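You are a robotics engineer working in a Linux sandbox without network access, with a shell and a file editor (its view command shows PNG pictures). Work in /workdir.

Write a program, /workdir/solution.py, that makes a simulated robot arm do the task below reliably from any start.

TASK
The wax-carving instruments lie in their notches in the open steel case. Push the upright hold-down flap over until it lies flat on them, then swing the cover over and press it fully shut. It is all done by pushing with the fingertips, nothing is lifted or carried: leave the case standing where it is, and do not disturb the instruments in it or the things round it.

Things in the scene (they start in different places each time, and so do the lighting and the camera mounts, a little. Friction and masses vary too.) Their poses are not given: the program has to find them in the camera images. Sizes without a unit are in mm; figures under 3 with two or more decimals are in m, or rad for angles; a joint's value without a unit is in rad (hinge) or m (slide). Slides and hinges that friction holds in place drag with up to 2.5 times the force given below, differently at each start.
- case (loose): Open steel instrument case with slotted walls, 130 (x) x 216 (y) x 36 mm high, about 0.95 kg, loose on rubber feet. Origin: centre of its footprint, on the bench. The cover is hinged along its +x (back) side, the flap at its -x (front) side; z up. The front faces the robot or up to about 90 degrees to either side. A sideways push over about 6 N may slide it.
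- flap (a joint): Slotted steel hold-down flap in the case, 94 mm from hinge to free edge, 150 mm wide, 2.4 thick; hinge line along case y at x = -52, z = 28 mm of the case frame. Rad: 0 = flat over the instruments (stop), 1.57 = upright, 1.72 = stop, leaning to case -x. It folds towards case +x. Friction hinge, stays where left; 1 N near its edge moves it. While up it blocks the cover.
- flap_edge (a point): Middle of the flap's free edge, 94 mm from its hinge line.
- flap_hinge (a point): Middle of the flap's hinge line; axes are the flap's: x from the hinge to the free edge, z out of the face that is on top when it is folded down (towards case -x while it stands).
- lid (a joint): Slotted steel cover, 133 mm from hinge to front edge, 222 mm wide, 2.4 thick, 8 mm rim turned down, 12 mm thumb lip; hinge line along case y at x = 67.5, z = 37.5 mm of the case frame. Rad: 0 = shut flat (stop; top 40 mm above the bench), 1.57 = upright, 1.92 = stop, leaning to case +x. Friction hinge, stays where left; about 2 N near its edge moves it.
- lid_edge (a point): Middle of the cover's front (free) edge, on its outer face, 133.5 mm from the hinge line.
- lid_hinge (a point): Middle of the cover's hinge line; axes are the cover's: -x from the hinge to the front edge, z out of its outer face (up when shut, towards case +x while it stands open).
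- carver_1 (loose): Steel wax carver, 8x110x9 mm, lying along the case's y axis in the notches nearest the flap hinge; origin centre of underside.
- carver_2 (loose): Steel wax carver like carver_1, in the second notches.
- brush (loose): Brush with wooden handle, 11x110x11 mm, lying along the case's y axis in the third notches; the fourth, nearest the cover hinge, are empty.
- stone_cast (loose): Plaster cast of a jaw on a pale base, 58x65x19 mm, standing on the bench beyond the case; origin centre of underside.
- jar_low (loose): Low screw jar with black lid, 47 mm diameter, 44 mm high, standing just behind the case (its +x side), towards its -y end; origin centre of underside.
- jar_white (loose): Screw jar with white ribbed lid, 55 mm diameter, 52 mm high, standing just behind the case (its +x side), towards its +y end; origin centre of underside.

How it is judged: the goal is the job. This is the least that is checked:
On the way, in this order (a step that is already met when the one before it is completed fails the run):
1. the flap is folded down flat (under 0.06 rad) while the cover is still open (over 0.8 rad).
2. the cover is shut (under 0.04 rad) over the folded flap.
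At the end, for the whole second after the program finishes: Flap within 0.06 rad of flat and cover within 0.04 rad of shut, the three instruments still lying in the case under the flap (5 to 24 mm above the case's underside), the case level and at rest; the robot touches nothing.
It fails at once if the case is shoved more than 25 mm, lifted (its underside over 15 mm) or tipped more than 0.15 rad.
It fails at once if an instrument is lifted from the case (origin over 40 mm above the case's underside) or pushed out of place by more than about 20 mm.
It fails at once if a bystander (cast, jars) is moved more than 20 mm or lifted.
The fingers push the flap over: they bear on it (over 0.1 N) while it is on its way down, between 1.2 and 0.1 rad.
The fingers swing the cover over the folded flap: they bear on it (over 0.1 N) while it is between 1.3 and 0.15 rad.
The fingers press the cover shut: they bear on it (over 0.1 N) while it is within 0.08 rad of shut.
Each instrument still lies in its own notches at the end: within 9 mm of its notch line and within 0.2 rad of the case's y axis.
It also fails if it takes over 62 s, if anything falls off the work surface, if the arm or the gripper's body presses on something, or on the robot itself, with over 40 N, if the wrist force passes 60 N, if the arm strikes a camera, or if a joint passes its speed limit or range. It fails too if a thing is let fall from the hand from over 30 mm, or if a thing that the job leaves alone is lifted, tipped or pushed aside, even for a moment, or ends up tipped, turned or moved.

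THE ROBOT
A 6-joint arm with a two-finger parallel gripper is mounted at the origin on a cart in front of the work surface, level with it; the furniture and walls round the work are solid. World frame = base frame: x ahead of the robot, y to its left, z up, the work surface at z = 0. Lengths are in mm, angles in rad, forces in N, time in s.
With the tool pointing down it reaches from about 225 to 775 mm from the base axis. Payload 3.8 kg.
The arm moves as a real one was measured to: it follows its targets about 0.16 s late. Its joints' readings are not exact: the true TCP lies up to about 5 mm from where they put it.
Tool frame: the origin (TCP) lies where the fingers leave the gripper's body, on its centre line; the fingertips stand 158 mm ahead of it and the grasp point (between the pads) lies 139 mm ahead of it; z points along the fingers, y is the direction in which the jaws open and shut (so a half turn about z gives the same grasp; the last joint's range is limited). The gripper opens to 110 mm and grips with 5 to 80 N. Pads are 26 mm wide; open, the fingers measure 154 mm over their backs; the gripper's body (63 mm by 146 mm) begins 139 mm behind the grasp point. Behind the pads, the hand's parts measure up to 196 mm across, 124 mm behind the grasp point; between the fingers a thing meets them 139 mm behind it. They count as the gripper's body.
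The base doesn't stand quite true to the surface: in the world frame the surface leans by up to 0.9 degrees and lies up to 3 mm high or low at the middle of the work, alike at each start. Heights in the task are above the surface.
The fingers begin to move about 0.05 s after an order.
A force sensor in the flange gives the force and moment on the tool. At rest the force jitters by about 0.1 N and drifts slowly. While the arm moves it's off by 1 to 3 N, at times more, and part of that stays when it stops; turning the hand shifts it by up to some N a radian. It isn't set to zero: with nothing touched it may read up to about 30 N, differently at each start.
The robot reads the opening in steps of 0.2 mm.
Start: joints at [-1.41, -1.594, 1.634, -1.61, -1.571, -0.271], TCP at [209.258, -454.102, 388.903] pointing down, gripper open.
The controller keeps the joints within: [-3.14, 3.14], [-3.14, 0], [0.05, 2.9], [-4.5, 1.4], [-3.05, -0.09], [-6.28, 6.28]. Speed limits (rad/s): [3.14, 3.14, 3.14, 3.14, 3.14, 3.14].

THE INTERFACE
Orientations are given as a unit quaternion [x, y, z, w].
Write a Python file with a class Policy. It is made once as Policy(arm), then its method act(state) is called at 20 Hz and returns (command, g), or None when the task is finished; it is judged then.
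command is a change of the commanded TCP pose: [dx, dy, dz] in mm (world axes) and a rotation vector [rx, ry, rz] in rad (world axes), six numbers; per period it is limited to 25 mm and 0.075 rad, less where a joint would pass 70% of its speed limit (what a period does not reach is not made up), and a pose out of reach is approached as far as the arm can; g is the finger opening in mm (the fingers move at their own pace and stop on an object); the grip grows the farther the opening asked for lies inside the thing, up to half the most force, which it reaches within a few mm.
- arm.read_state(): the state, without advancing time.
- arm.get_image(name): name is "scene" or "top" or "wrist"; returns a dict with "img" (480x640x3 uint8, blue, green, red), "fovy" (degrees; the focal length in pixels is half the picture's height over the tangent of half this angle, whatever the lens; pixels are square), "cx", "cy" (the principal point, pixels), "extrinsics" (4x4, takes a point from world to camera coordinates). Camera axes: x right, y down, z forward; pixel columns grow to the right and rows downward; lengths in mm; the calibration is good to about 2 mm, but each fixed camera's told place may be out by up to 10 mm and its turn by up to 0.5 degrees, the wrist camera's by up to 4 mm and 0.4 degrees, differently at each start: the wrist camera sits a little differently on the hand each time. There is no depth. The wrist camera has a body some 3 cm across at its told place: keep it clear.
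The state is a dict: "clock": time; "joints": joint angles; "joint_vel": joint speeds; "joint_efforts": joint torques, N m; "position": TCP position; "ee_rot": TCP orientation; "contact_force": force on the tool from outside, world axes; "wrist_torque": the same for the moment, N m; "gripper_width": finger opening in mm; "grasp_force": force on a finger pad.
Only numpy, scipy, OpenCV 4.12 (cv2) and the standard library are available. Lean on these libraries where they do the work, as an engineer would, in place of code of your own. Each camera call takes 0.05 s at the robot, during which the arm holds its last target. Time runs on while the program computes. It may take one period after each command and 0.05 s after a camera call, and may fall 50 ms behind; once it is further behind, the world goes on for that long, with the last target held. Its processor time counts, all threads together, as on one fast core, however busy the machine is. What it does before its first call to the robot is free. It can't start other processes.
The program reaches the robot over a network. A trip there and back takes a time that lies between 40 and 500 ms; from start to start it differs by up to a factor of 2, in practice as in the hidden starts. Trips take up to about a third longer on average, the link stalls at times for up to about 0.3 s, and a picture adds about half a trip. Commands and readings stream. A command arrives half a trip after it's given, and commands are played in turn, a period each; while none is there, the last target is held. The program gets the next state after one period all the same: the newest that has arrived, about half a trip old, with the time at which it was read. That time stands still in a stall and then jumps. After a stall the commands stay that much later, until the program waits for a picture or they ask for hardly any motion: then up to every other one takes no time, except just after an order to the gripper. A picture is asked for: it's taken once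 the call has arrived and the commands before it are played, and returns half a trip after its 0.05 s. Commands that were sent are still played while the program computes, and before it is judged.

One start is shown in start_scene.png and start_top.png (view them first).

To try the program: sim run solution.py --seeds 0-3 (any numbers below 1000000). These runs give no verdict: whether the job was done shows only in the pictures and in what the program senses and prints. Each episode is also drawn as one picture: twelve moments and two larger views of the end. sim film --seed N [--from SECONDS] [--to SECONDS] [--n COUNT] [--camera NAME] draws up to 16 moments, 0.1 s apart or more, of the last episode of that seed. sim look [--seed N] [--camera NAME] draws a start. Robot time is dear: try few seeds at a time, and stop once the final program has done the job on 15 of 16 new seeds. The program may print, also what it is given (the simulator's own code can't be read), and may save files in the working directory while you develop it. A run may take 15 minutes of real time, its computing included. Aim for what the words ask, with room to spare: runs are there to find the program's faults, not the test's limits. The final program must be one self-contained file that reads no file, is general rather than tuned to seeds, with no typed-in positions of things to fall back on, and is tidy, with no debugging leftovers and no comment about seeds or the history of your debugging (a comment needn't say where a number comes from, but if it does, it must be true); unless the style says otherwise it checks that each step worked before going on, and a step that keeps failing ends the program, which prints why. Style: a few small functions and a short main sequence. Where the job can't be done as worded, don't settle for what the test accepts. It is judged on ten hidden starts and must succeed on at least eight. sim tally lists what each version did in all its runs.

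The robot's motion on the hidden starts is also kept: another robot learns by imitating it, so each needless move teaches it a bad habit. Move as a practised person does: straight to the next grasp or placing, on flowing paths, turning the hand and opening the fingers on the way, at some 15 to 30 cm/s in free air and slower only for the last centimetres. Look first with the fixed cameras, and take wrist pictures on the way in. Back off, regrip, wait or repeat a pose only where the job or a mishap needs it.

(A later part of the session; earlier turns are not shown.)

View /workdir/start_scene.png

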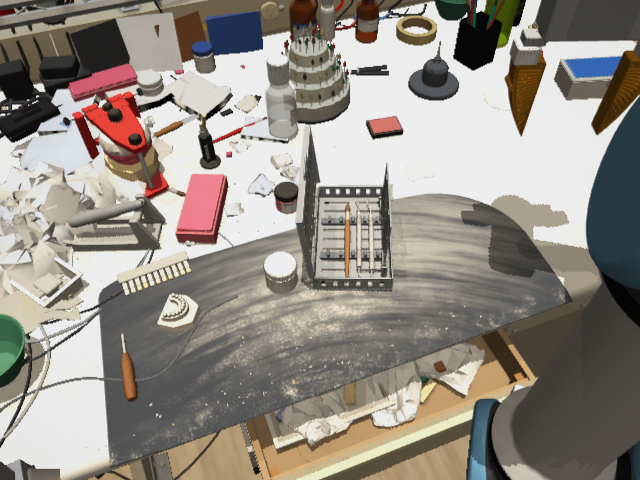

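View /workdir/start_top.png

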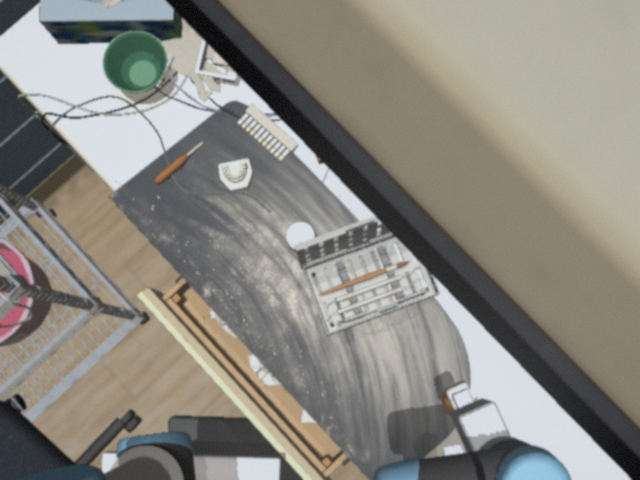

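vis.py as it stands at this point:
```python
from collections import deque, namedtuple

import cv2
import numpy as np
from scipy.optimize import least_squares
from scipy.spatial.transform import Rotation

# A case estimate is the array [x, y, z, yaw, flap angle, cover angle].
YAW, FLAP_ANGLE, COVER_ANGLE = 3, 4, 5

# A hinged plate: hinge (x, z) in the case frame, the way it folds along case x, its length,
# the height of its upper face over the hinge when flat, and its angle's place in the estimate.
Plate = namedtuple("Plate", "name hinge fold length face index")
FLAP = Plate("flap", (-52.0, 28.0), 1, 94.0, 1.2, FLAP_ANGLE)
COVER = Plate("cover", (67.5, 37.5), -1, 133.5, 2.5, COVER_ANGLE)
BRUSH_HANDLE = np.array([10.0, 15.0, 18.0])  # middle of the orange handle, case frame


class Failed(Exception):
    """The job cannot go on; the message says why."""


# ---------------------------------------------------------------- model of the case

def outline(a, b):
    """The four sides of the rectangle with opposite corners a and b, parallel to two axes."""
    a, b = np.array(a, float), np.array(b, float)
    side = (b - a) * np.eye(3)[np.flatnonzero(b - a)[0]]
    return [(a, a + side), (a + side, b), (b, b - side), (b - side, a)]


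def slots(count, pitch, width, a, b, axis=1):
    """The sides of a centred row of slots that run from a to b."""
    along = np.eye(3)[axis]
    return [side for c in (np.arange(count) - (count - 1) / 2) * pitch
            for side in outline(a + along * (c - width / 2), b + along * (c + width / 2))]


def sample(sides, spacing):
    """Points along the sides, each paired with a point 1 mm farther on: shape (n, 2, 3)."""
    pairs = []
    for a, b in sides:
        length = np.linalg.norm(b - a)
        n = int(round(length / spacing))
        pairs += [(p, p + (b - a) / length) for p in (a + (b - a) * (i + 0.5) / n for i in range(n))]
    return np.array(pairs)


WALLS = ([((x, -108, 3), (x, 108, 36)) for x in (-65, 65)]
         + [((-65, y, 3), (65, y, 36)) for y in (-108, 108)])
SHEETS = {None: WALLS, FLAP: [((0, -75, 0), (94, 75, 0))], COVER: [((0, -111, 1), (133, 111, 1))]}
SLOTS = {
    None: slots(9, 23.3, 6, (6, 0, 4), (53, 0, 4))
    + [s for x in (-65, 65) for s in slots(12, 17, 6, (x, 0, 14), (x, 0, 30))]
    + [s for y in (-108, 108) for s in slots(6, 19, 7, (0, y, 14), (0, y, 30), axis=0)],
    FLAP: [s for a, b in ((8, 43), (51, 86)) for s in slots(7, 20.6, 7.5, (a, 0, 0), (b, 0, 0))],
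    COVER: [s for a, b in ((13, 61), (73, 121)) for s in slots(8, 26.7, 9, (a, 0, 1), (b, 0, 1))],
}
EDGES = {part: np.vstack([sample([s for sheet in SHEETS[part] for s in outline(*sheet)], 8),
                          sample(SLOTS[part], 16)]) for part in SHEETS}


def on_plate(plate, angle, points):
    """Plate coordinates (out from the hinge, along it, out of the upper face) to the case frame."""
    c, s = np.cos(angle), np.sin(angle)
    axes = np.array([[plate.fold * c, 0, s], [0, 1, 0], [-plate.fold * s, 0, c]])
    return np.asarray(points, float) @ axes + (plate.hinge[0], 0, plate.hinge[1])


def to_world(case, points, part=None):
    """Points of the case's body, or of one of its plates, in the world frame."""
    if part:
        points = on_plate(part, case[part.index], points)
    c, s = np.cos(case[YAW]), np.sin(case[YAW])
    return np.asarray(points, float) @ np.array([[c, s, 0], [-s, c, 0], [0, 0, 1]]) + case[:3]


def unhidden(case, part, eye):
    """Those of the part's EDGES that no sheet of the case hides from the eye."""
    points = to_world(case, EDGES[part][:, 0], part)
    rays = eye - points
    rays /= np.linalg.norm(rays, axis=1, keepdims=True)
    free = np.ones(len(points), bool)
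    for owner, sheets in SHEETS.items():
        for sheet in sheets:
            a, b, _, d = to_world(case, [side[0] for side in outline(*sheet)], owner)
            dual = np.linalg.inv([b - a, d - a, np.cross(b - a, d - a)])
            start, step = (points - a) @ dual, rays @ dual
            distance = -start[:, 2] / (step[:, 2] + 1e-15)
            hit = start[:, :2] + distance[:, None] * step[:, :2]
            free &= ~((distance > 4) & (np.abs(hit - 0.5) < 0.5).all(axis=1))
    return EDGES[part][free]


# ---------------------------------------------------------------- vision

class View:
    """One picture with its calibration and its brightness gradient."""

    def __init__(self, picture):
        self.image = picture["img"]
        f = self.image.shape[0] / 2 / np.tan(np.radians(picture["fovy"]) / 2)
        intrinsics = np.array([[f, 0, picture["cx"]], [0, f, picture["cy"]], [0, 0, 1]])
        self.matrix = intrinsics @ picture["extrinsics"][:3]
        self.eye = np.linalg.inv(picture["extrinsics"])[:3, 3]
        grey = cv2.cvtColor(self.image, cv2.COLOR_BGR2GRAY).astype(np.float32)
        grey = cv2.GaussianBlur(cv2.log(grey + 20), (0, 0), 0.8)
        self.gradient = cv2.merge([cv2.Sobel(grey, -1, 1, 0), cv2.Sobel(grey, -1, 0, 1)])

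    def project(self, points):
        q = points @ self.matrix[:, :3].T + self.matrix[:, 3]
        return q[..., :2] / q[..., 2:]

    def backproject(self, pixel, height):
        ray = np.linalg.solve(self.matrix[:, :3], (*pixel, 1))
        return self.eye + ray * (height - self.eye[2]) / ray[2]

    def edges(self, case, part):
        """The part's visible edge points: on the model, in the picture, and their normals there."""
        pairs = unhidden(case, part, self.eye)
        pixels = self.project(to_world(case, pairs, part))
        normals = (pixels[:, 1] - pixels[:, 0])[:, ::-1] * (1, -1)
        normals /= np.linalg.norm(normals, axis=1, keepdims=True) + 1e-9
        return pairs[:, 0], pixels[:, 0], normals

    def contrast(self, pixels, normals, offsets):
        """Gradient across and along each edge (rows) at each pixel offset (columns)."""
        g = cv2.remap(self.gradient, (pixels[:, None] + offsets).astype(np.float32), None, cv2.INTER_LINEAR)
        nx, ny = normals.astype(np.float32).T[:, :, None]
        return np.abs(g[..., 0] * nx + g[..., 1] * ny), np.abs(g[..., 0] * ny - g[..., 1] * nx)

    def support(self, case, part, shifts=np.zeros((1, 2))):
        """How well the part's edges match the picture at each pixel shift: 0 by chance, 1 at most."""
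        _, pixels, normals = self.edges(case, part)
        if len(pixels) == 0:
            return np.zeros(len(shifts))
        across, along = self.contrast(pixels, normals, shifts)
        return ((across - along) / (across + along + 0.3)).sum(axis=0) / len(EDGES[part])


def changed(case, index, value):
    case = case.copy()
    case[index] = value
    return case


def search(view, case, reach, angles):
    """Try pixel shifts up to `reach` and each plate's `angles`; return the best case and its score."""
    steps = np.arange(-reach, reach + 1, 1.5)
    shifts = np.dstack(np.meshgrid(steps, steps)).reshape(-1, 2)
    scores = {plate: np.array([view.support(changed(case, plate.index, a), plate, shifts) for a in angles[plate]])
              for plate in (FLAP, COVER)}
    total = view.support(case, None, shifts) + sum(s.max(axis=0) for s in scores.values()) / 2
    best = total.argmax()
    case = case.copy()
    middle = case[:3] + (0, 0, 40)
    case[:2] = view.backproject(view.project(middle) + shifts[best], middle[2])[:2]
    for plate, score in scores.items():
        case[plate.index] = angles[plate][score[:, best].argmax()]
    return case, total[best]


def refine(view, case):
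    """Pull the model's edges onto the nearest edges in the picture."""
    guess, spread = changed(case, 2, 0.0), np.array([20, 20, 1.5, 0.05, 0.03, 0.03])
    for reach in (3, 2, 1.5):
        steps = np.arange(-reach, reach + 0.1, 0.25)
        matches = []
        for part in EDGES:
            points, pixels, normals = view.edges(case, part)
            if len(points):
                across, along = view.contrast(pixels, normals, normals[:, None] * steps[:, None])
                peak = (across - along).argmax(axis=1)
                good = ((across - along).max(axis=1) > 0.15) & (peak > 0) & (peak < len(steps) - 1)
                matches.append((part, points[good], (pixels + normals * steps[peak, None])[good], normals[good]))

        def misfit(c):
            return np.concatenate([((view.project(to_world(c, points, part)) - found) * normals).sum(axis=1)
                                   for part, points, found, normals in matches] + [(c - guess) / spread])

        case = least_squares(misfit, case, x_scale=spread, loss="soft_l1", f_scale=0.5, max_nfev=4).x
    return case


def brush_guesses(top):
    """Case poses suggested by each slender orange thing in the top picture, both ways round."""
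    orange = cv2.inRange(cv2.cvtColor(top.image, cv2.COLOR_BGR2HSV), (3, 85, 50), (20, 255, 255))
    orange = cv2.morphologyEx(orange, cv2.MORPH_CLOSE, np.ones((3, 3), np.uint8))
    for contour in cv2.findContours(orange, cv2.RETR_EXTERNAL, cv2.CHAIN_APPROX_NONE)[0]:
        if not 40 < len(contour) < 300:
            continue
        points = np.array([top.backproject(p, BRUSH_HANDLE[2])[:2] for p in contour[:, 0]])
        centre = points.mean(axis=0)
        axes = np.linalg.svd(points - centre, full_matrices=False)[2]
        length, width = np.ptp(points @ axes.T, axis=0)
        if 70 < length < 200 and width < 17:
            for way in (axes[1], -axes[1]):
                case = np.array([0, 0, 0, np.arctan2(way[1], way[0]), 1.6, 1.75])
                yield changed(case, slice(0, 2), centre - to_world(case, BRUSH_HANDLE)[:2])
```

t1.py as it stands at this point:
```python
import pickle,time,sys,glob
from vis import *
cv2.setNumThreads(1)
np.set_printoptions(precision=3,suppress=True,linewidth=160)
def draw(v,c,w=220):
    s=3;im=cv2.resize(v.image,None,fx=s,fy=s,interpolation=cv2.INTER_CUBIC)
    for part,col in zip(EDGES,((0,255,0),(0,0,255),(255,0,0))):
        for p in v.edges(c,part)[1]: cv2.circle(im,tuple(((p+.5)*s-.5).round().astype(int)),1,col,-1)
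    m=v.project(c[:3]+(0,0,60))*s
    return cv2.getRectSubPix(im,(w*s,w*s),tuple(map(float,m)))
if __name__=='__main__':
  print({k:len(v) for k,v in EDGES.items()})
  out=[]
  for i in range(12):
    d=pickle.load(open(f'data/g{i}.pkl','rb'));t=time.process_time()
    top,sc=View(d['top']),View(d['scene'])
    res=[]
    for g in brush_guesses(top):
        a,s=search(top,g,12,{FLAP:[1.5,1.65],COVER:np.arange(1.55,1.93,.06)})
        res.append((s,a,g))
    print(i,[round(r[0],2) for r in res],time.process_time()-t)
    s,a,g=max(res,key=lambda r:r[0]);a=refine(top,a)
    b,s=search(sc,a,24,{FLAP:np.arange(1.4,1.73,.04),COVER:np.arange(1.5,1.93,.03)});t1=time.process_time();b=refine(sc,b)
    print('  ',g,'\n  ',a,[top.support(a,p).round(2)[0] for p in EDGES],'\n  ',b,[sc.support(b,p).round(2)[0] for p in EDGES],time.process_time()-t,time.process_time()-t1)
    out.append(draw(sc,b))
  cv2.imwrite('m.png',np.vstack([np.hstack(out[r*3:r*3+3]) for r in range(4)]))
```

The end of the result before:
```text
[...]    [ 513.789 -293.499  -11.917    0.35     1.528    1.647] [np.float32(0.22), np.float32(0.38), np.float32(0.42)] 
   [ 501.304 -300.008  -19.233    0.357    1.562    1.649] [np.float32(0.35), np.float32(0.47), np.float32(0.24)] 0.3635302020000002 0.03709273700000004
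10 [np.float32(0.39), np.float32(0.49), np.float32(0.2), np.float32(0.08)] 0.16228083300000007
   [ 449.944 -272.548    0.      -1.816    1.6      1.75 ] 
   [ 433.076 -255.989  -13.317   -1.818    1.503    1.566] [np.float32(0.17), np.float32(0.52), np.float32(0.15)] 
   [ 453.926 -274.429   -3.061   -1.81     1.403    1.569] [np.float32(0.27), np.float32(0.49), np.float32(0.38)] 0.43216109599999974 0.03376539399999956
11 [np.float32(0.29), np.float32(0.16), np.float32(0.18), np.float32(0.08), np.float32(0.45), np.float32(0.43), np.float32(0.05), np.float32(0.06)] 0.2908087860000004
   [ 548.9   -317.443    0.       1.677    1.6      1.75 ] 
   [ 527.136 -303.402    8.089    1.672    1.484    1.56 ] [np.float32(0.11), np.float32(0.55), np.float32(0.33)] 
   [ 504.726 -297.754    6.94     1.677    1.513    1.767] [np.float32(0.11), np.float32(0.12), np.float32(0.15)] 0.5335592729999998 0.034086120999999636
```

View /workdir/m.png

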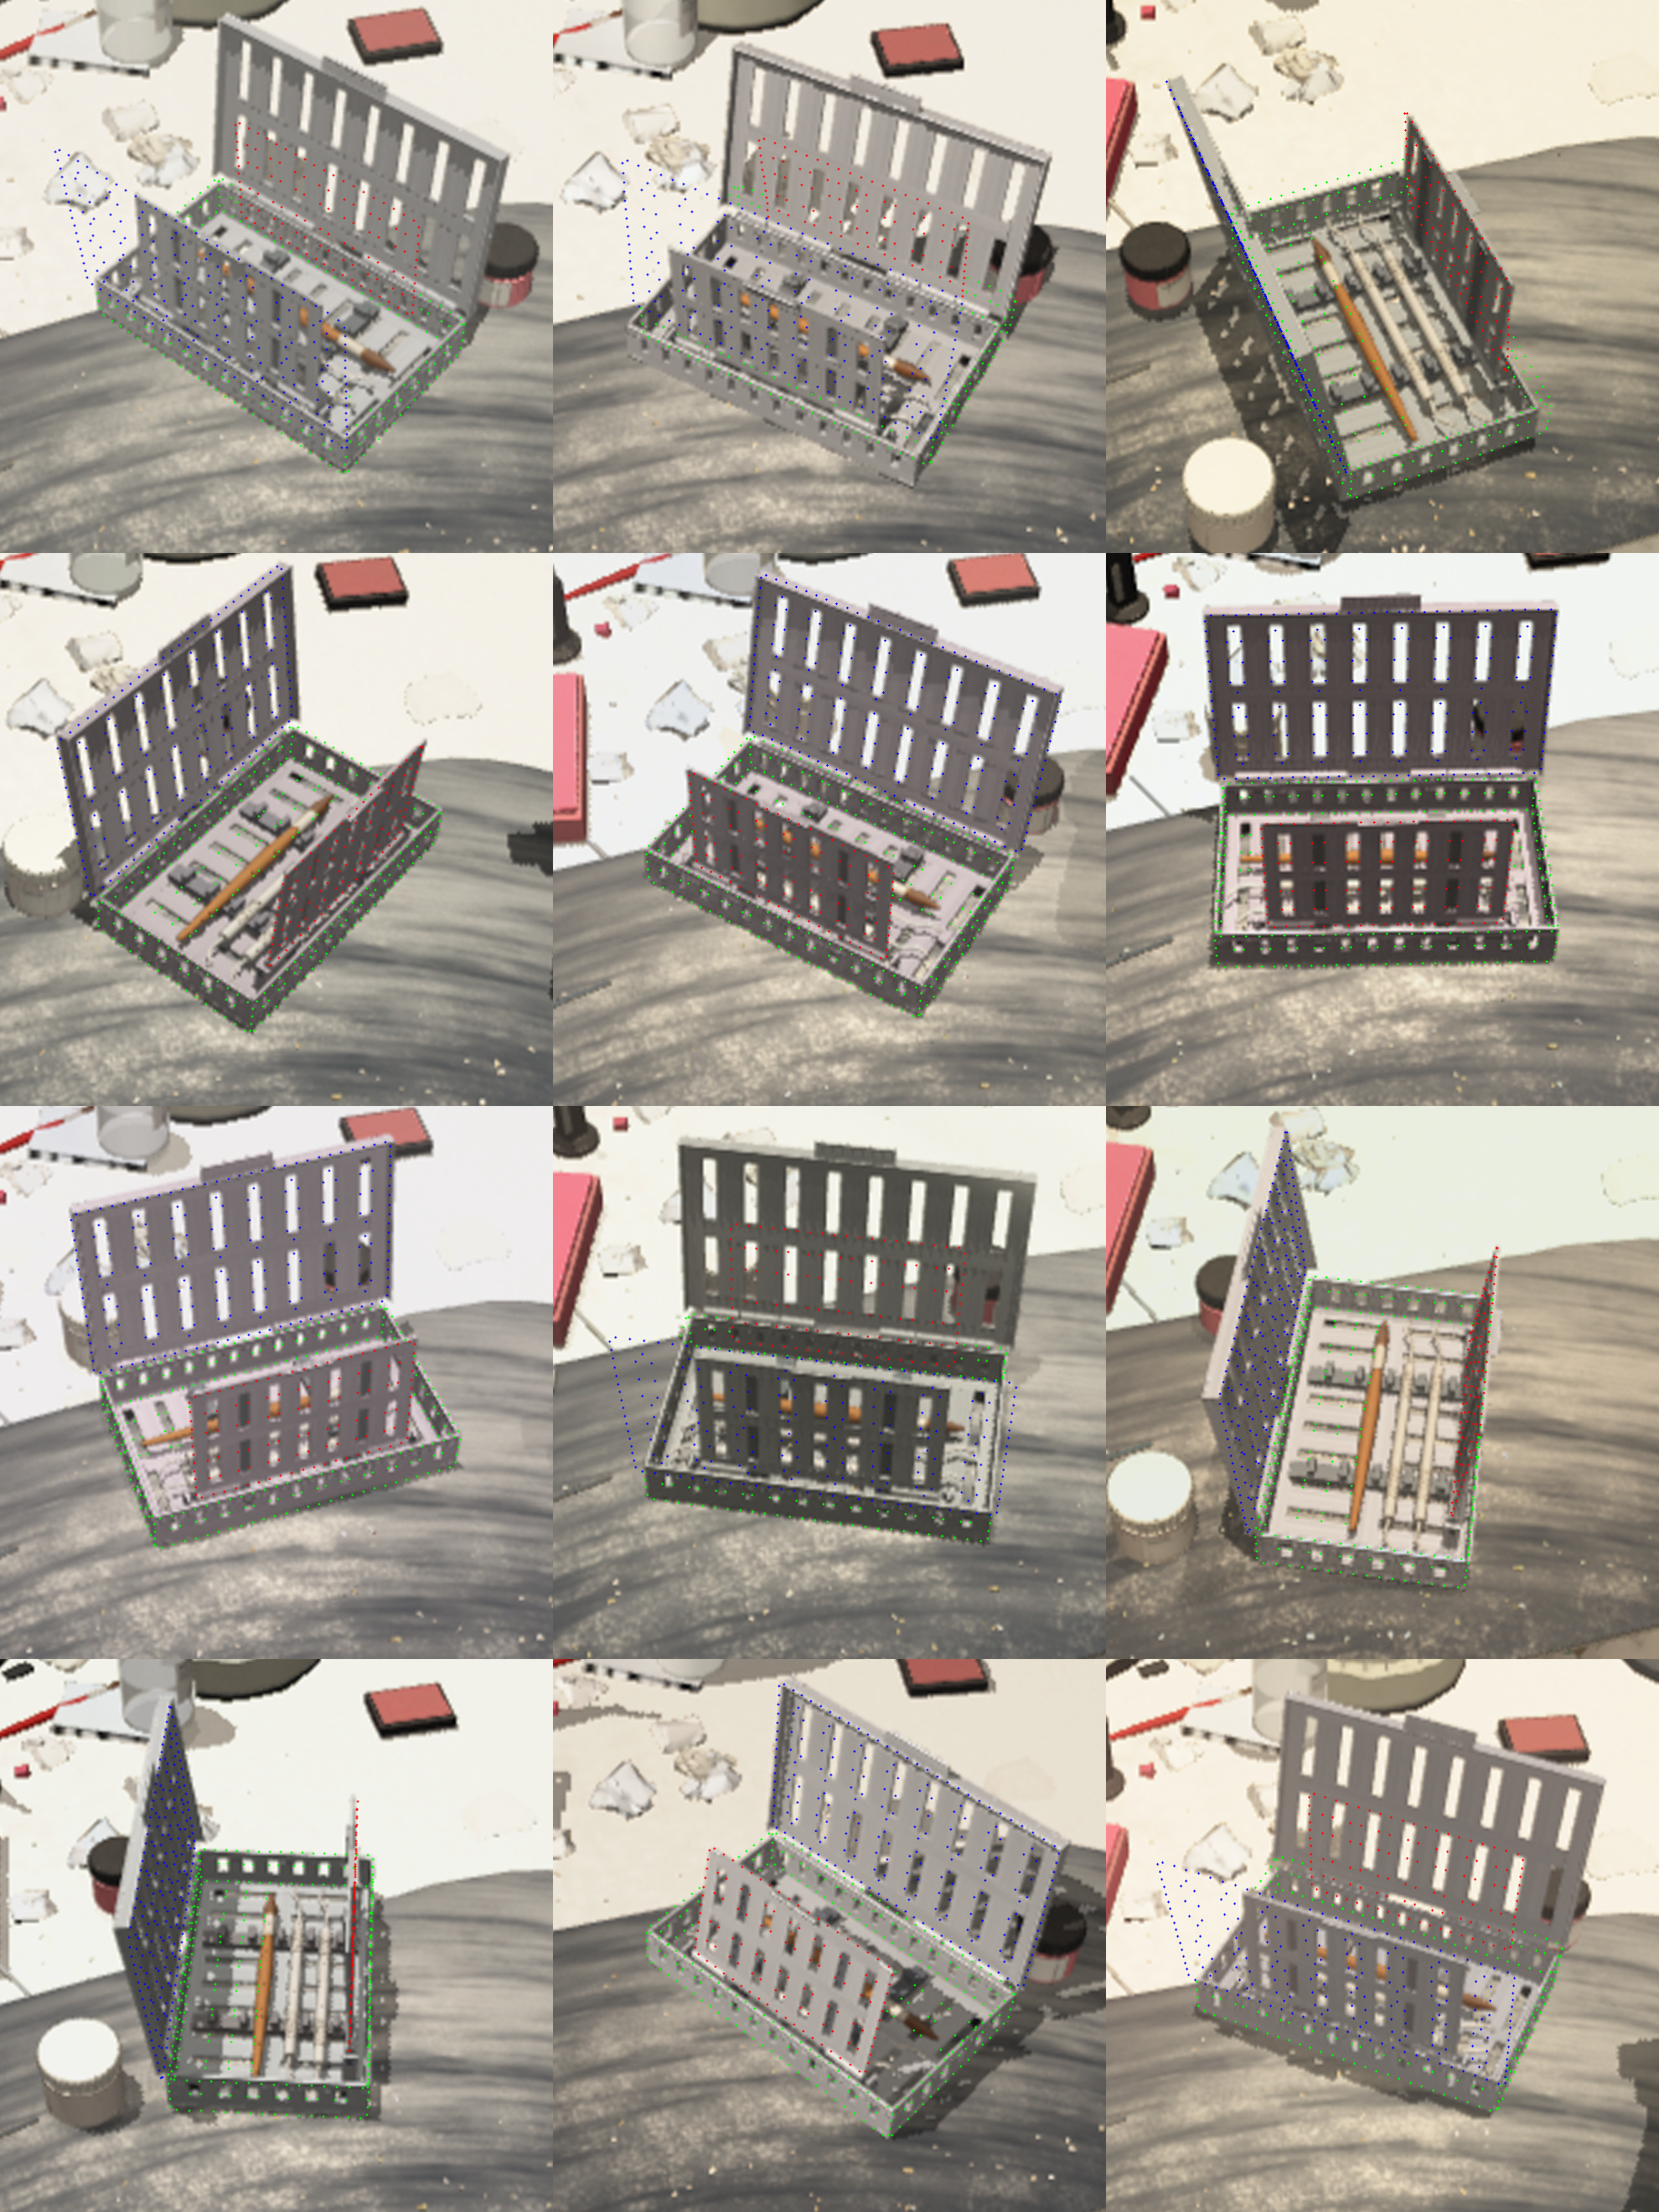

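```bash
cd /workdir; python3 - <<'E'
s=open('vis.py').read()
a=s.index('def sample(');b=s.index('def on_plate')
s=s[:a]+'''def sample(sides, spacing, across):
    """Points along the sides, each with a point 1 mm along the side and one 1 mm `across` it."""
    samples = []
    for a, b in sides:
        length = np.linalg.norm(b - a)
        n, along = round(length / spacing), (b - a) / length
        for point in np.linspace(a, b, 2 * n + 1)[1::2]:
            samples.append((point, point + along, point + np.cross(along, across)))
    return samples


'''+s[b:]
open('vis.py','w').write(s)
s=open('vis.py').read()
a=s.index('def outline(');b=s.index('def on_plate')
s=s[:a]+'''def outline(a, b, spacing):
    """Samples round the axis-parallel rectangle from corner a to corner b, shape (n, 3, 3):
    a point on a side, a point 1 mm along that side, and a point 1 mm out of the plane."""
    a, b = np.array(a, float), np.array(b, float)
    u, v = np.diag(b - a)[a != b]
    samples = []
    for start, side in ((a, u), (a + v, u), (a, v), (a + u, v)):
        length = np.linalg.norm(side)
        points = np.linspace(start, start + side, 2 * round(length / spacing) + 1)[1::2]
        samples.append(np.stack([points, points + side / length, points + (a == b)], axis=1))
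    return np.vstack(samples)


def slots(count, pitch, width, a, b, axis=1):
    """Corners of a centred row of slots that each run from a to b."""
    along = np.eye(3)[axis]
    return [(a + along * (c - width / 2), b + along * (c + width / 2))
            for c in (np.arange(count) - (count - 1) / 2) * pitch]


# Rectangles of the body (None) in the case frame, and of each plate in its own frame.
SHEETS = {
    None: [((x, -108, 3), (x, 108, 36)) for x in (-65, 65)]
    + [((-65, y, 3), (65, y, 36)) for y in (-108, 108)],
    FLAP: [((0, -75, 0), (94, 75, 0))],
    COVER: [((0, -111, 1), (133, 111, 1))],
}
SLOTS = {
    None: slots(9, 23.3, 6, (6, 0, 4), (53, 0, 4))
    + [s for x in (-65, 65) for s in slots(12, 17, 6, (x, 0, 14), (x, 0, 30))]
    + [s for y in (-108, 108) for s in slots(6, 19, 7, (0, y, 14), (0, y, 30), axis=0)],
    FLAP: [s for a, b in ((8, 43), (51, 86)) for s in slots(7, 20.6, 7.5, (a, 0, 0), (b, 0, 0))],
    COVER: [s for a, b in ((13, 61), (73, 121)) for s in slots(8, 26.7, 9, (a, 0, 1), (b, 0, 1))],
}
EDGES = {part: np.vstack([outline(*r, 8) for r in SHEETS[part]] + [outline(*r, 14) for r in SLOTS[part]])
         for part in SHEETS}


'''+s[b:]
a=s.index('def unhidden(');b=s.index('# ---------------------------------------------------------------- vision')
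s=s[:a]+'''def visibility(case, part, eye):
    """Weight of each of the part's EDGES: 0 behind another sheet, small on a sheet seen edge-on."""
    points, _, above = to_world(case, EDGES[part], part).transpose(1, 0, 2)
    rays = eye - points
    rays /= np.linalg.norm(rays, axis=1, keepdims=True)
    weight = np.clip(2 * np.abs(((above - points) * rays).sum(axis=1)), 0.15, 1)
    for owner, sheets in SHEETS.items():
        for a, b in np.array(sheets, float):
            corner, *ends = to_world(case, [a, *(a + np.diag(b - a)[a != b]), a + (a == b)], owner)
            dual = np.linalg.inv(ends - corner)
            start, step = (points - corner) @ dual, rays @ dual
            distance = -start[:, 2] / (step[:, 2] + 1e-15)
            hit = start[:, :2] + distance[:, None] * step[:, :2]
            weight[(distance > 4) & (np.abs(hit - 0.5) < 0.5).all(axis=1)] = 0
    return weight


'''+s[b:]
a=s.index('    def edges(');b=s.index('def changed')
s=s[:a]+'''    def edges(self, case, part):
        """The part's EDGES in the picture: pixels, normals and weights."""
        pixels = self.project(to_world(case, EDGES[part][:, :2], part))
        normals = (pixels[:, 1] - pixels[:, 0])[:, ::-1] * (1, -1)
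        normals /= np.linalg.norm(normals, axis=1, keepdims=True) + 1e-9
        return pixels[:, 0], normals, visibility(case, part, self.eye)

    def contrast(self, pixels, normals, offsets):
        """Gradient across and along each edge (rows) at each pixel offset (columns)."""
        where = pixels.astype(np.float32)[:, None] + offsets.astype(np.float32)
        gx, gy = cv2.split(cv2.remap(self.gradient, where, None, cv2.INTER_LINEAR))
        nx, ny = normals.astype(np.float32).T[:, :, None]
        return np.abs(gx * nx + gy * ny), np.abs(gx * ny - gy * nx)

    def support(self, case, part, shifts=np.zeros((1, 2))):
        """How well the part's edges match the picture at each pixel shift: 0 by chance, 1 at most."""
        pixels, normals, weight = self.edges(case, part)
        across, along = self.contrast(pixels, normals, shifts)
        return weight @ ((across - along) / (across + along + 0.3)) / len(weight)


'''+s[b:]
a=s.index('def refine(');b=s.index('def brush_guesses')
s=s[:a]+'''def refine(view, case):
    """Pull the model's edges onto the nearest edges in the picture."""
    guess, spread = changed(case, 2, 0.0), np.array([20, 20, 3, 0.05, 0.04, 0.04])
    for reach in (3, 2, 1.5):
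        steps = np.arange(-reach, reach + 0.1, 0.25)
        matches = []
        for part in EDGES:
            pixels, normals, weight = view.edges(case, part)
            strength = np.subtract(*view.contrast(pixels, normals, normals[:, None] * steps[:, None]))
            offset = steps[strength.argmax(axis=1)]
            weight *= (strength.max(axis=1) > 0.15) & (np.abs(offset) < reach)
            matches.append((part, pixels + normals * offset[:, None], normals * np.sqrt(weight)[:, None]))

        def misfit(c):
            gaps = [((view.project(to_world(c, EDGES[part][:, 0], part)) - found) * normals).sum(axis=1)
                    for part, found, normals in matches]
            return np.r_[np.arcsinh(2 * np.concatenate(gaps)) / 2, (c - guess) / spread]

        case = least_squares(misfit, case, x_scale=spread, max_nfev=3).x
    return case


'''+s[b:]
s=s.replace('''                yield changed(case, slice(0, 2), centre - to_world(case, BRUSH_HANDLE)[:2])
''','''                if way @ centre > -0.5 * np.linalg.norm(centre):  # the front never faces away
                    yield changed(case, slice(0, 2), centre - to_world(case, BRUSH_HANDLE)[:2])


def find_case(top, scene):
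    """The open case from the two fixed cameras, and the score of the match."""
    rough = sorted((search(top, guess, 12, {FLAP: [1.55], COVER: [1.6, 1.7, 1.8]}) for guess in brush_guesses(top)),
                   key=lambda found: -found[1])
    best, best_score = None, 0
    for above, top_score in rough[:2]:
        case, score = search(scene, above, 24, {FLAP: np.arange(1.4, 1.73, 0.06), COVER: np.arange(1.52, 1.93, 0.04)})
        print('   ', above, top_score, case, score)
        if score + top_score > best_score:
            best, best_score = refine(scene, case), score + top_score
    return best, best_score
''')
open('vis.py','w').write(s)
E
cat > t1.py <<'E'
import pickle,time,sys,glob
from vis import *
cv2.setNumThreads(1)
np.set_printoptions(precision=3,suppress=True,linewidth=160,legacy='1.25')
def draw(v,c,w=220,s=3):
    im=cv2.resize(v.image,None,fx=s,fy=s,interpolation=cv2.INTER_CUBIC)
    for part,col in zip(EDGES,((0,255,0),(0,0,255),(255,0,0))):
        px,_,wt=v.edges(c,part)
        for p in px[wt>0]: cv2.circle(im,tuple(((p+.5)*s-.5).round().astype(int)),1,col,-1)
    if w is None: return im
    m=v.project(c[:3]+(0,0,60))*s
    return cv2.getRectSubPix(im,(w*s,w*s),tuple(map(float,m)))
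if __name__=='__main__':
  print([len(v) for k,v in EDGES.items()])
  out=[]
  for i in range(12):
    d=pickle.load(open(f'data/g{i}.pkl','rb'));t=time.process_time()
    top,sc=View(d['top']),View(d['scene'])
    b,s=find_case(top,sc)
    print(i,b,s,[sc.support(b,p).round(2)[0] for p in EDGES],time.process_time()-t)
    out.append(draw(sc,b))
  cv2.imwrite('m.png',np.vstack([np.hstack(out[r*3:r*3+3]) for r in range(4)]))
E
OMP_NUM_THREADS=1 python3 t1.py
```

View /workdir/m.png

```text
[330, 146, 218]
    [ 491.987 -299.847    0.      -1.857    1.55     1.7  ] 0.13396759368075986 [ 480.113 -297.67     0.      -1.857    1.52     1.72 ] 0.5604561074773828
    [ 499.165 -308.886    0.       1.284    1.55     1.8  ] 0.08184044345932526 [ 477.308 -296.383    0.       1.284    1.46     1.64 ] 0.2097688382942344
0 [ 481.287 -302.38    -5.201   -1.851    1.525    1.692] 0.6944237011581427 [0.26, 0.24, 0.46] 0.524312704
    [ 473.268 -295.381    0.      -1.637    1.55     1.7  ] 0.12471887791836161 [ 459.133 -276.987    0.      -1.637    1.58     1.72 ] 0.587656238499657
    [ 491.321 -306.143    0.       1.505    1.55     1.8  ] 0.0983860865585671 [ 458.705 -278.266    0.       1.505    1.7      1.76 ] 0.21376692926192373
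1 [ 462.968 -284.222   -9.761   -1.634    1.596    1.735] 0.7123751164180185 [0.17, 0.26, 0.5] 0.474905884
    [ 474.318 -206.68     0.       0.851    1.55     1.7  ] 0.1587068985153764 [ 486.743 -210.348    0.       0.851    1.58     1.64 ] 0.24752231250633983
    [ 443.929 -171.565    0.      -2.29     1.55     1.6  ] 0.054243540418757744 [ 465.271 -132.675    0.      -2.29     1.4      1.6  ] 0.12337764250566799
2 [ 486.145 -212.756   -4.074    0.849    1.581    1.659] 0.4062292110217162 [0.16, 0.27, 0.06] 0.5263514390000001
    [ 451.738 -310.537    0.      -0.212    1.55     1.8  ] 0.14860271179272153 [ 457.84  -299.662    0.      -0.212    1.58     1.76 ] 0.5814559508866568
    [657.183  16.781   0.      0.815   1.55    1.7  ] 0.04381002964093585 [613.233  37.983   0.      0.815   1.58    1.52 ] 0.05453346564991672
3 [ 458.835 -301.065   -2.786   -0.209    1.611    1.737] 0.7300586626793784 [0.26, 0.17, 0.5] 0.3827955329999999
    [ 497.677 -267.16     0.      -1.671    1.55     1.8  ] 0.1406080516380228 [ 505.137 -270.829    0.      -1.671    1.58     1.72 ] 0.7386195286837591
    [ 520.73 -274.14    0.      1.47    1.55    1.8 ] 0.10325001431728598 [ 501.088 -269.075    0.       1.47     1.7      1.56 ] 0.24945358049308697
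4 [ 505.271 -272.1     -2.717   -1.664    1.571    1.73 ] 0.8792275803217819 [0.32, 0.36, 0.55] 0.39239532499999985
    [ 492.59  -231.643    0.      -1.077    1.55     1.8  ] 0.19263685539097708 [ 504.137 -232.8      0.      -1.077    1.52     1.72 ] 0.9698845001845987
    [714.855  40.722   0.      1.032   1.55    1.8  ] 0.03312721956727216 [735.654  66.013   0.      1.032   1.4     1.64 ] 0.04912398017494806
5 [ 504.758 -235.032   -2.845   -1.069    1.516    1.703] 1.1625213555755758 [0.38, 0.6, 0.61] 0.36428584100000005
    [ 478.438 -290.18     0.      -0.811    1.55     1.8  ] 0.23924149083776014 [ 490.138 -284.875    0.      -0.811    1.46     1.72 ] 0.788973994592501
    [ 185.06  -230.439    0.      -0.756    1.55     1.8  ] 0.013369125004697896 [ 147.178 -206.051    0.      -0.756    1.4      1.56 ] 0.03697568776507684
6 [ 490.825 -286.981   -2.924   -0.813    1.486    1.723] 1.0282154854302612 [0.33, 0.42, 0.51] 0.3554760079999997
    [ 487.306 -219.034    0.      -1.243    1.55     1.8  ] 0.17592142034317781 [ 476.718 -214.222    0.      -1.243    1.46     1.76 ] 0.8652210761039982
7 [ 479.878 -219.74    -7.095   -1.251    1.464    1.76 ] 1.041142496447176 [0.32, 0.51, 0.61] 0.1833262480000002
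    [ 467.684 -216.431    0.       0.386    1.55     1.7  ] 0.15591382568777618 [ 479.093 -216.91     0.       0.386    1.7      1.72 ] 0.3034034211761645
8 [ 480.002 -217.414   -1.879    0.383    1.684    1.727] 0.45931724686394065 [0.19, 0.08, 0.13] 0.1898428400000003
    [ 512.455 -294.681    0.       0.347    1.55     1.7  ] 0.19107473718611495 [ 494.999 -287.047    0.       0.347    1.58     1.68 ] 0.2839407949578392
    [662.165  32.838   0.      0.816   1.55    1.8  ] 0.04854640918616656 [625.137  58.303   0.      0.816   1.7     1.92 ] 0.05164021307008765
9 [ 496.495 -289.478   -2.385    0.357    1.552    1.681] 0.47501553214395414 [0.15, 0.05, 0.11] 0.3257451659999999
    [ 447.272 -267.349    0.      -1.816    1.55     1.7  ] 0.114511921243278 [ 452.376 -271.949    0.      -1.816    1.4      1.64 ] 0.5772411297040375
    [ 463.651 -299.255    0.       1.326    1.55     1.8  ] 0.09289691048911969 [ 452.456 -271.089    0.       1.326    1.46     1.52 ] 0.23174396004753373
10 [ 454.591 -275.594   -4.596   -1.81     1.402    1.656] 0.6917530509473155 [0.24, 0.47, 0.45] 0.38305069699999983
    [ 505.995 -303.033    0.      -1.465    1.55     1.8  ] 0.15929833392584697 [ 506.572 -298.656    0.      -1.465    1.58     1.76 ] 0.6100092123509784
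    [481.352 254.983   0.      2.353   1.55    1.8  ] 0.029607794280509338 [510.864 250.098   0.      2.353   1.7     1.52 ] 0.04282345675475548
11 [ 507.984 -303.025   -4.304   -1.469    1.596    1.766] 0.7693075462768253 [0.14, 0.4, 0.61] 0.52651745
```

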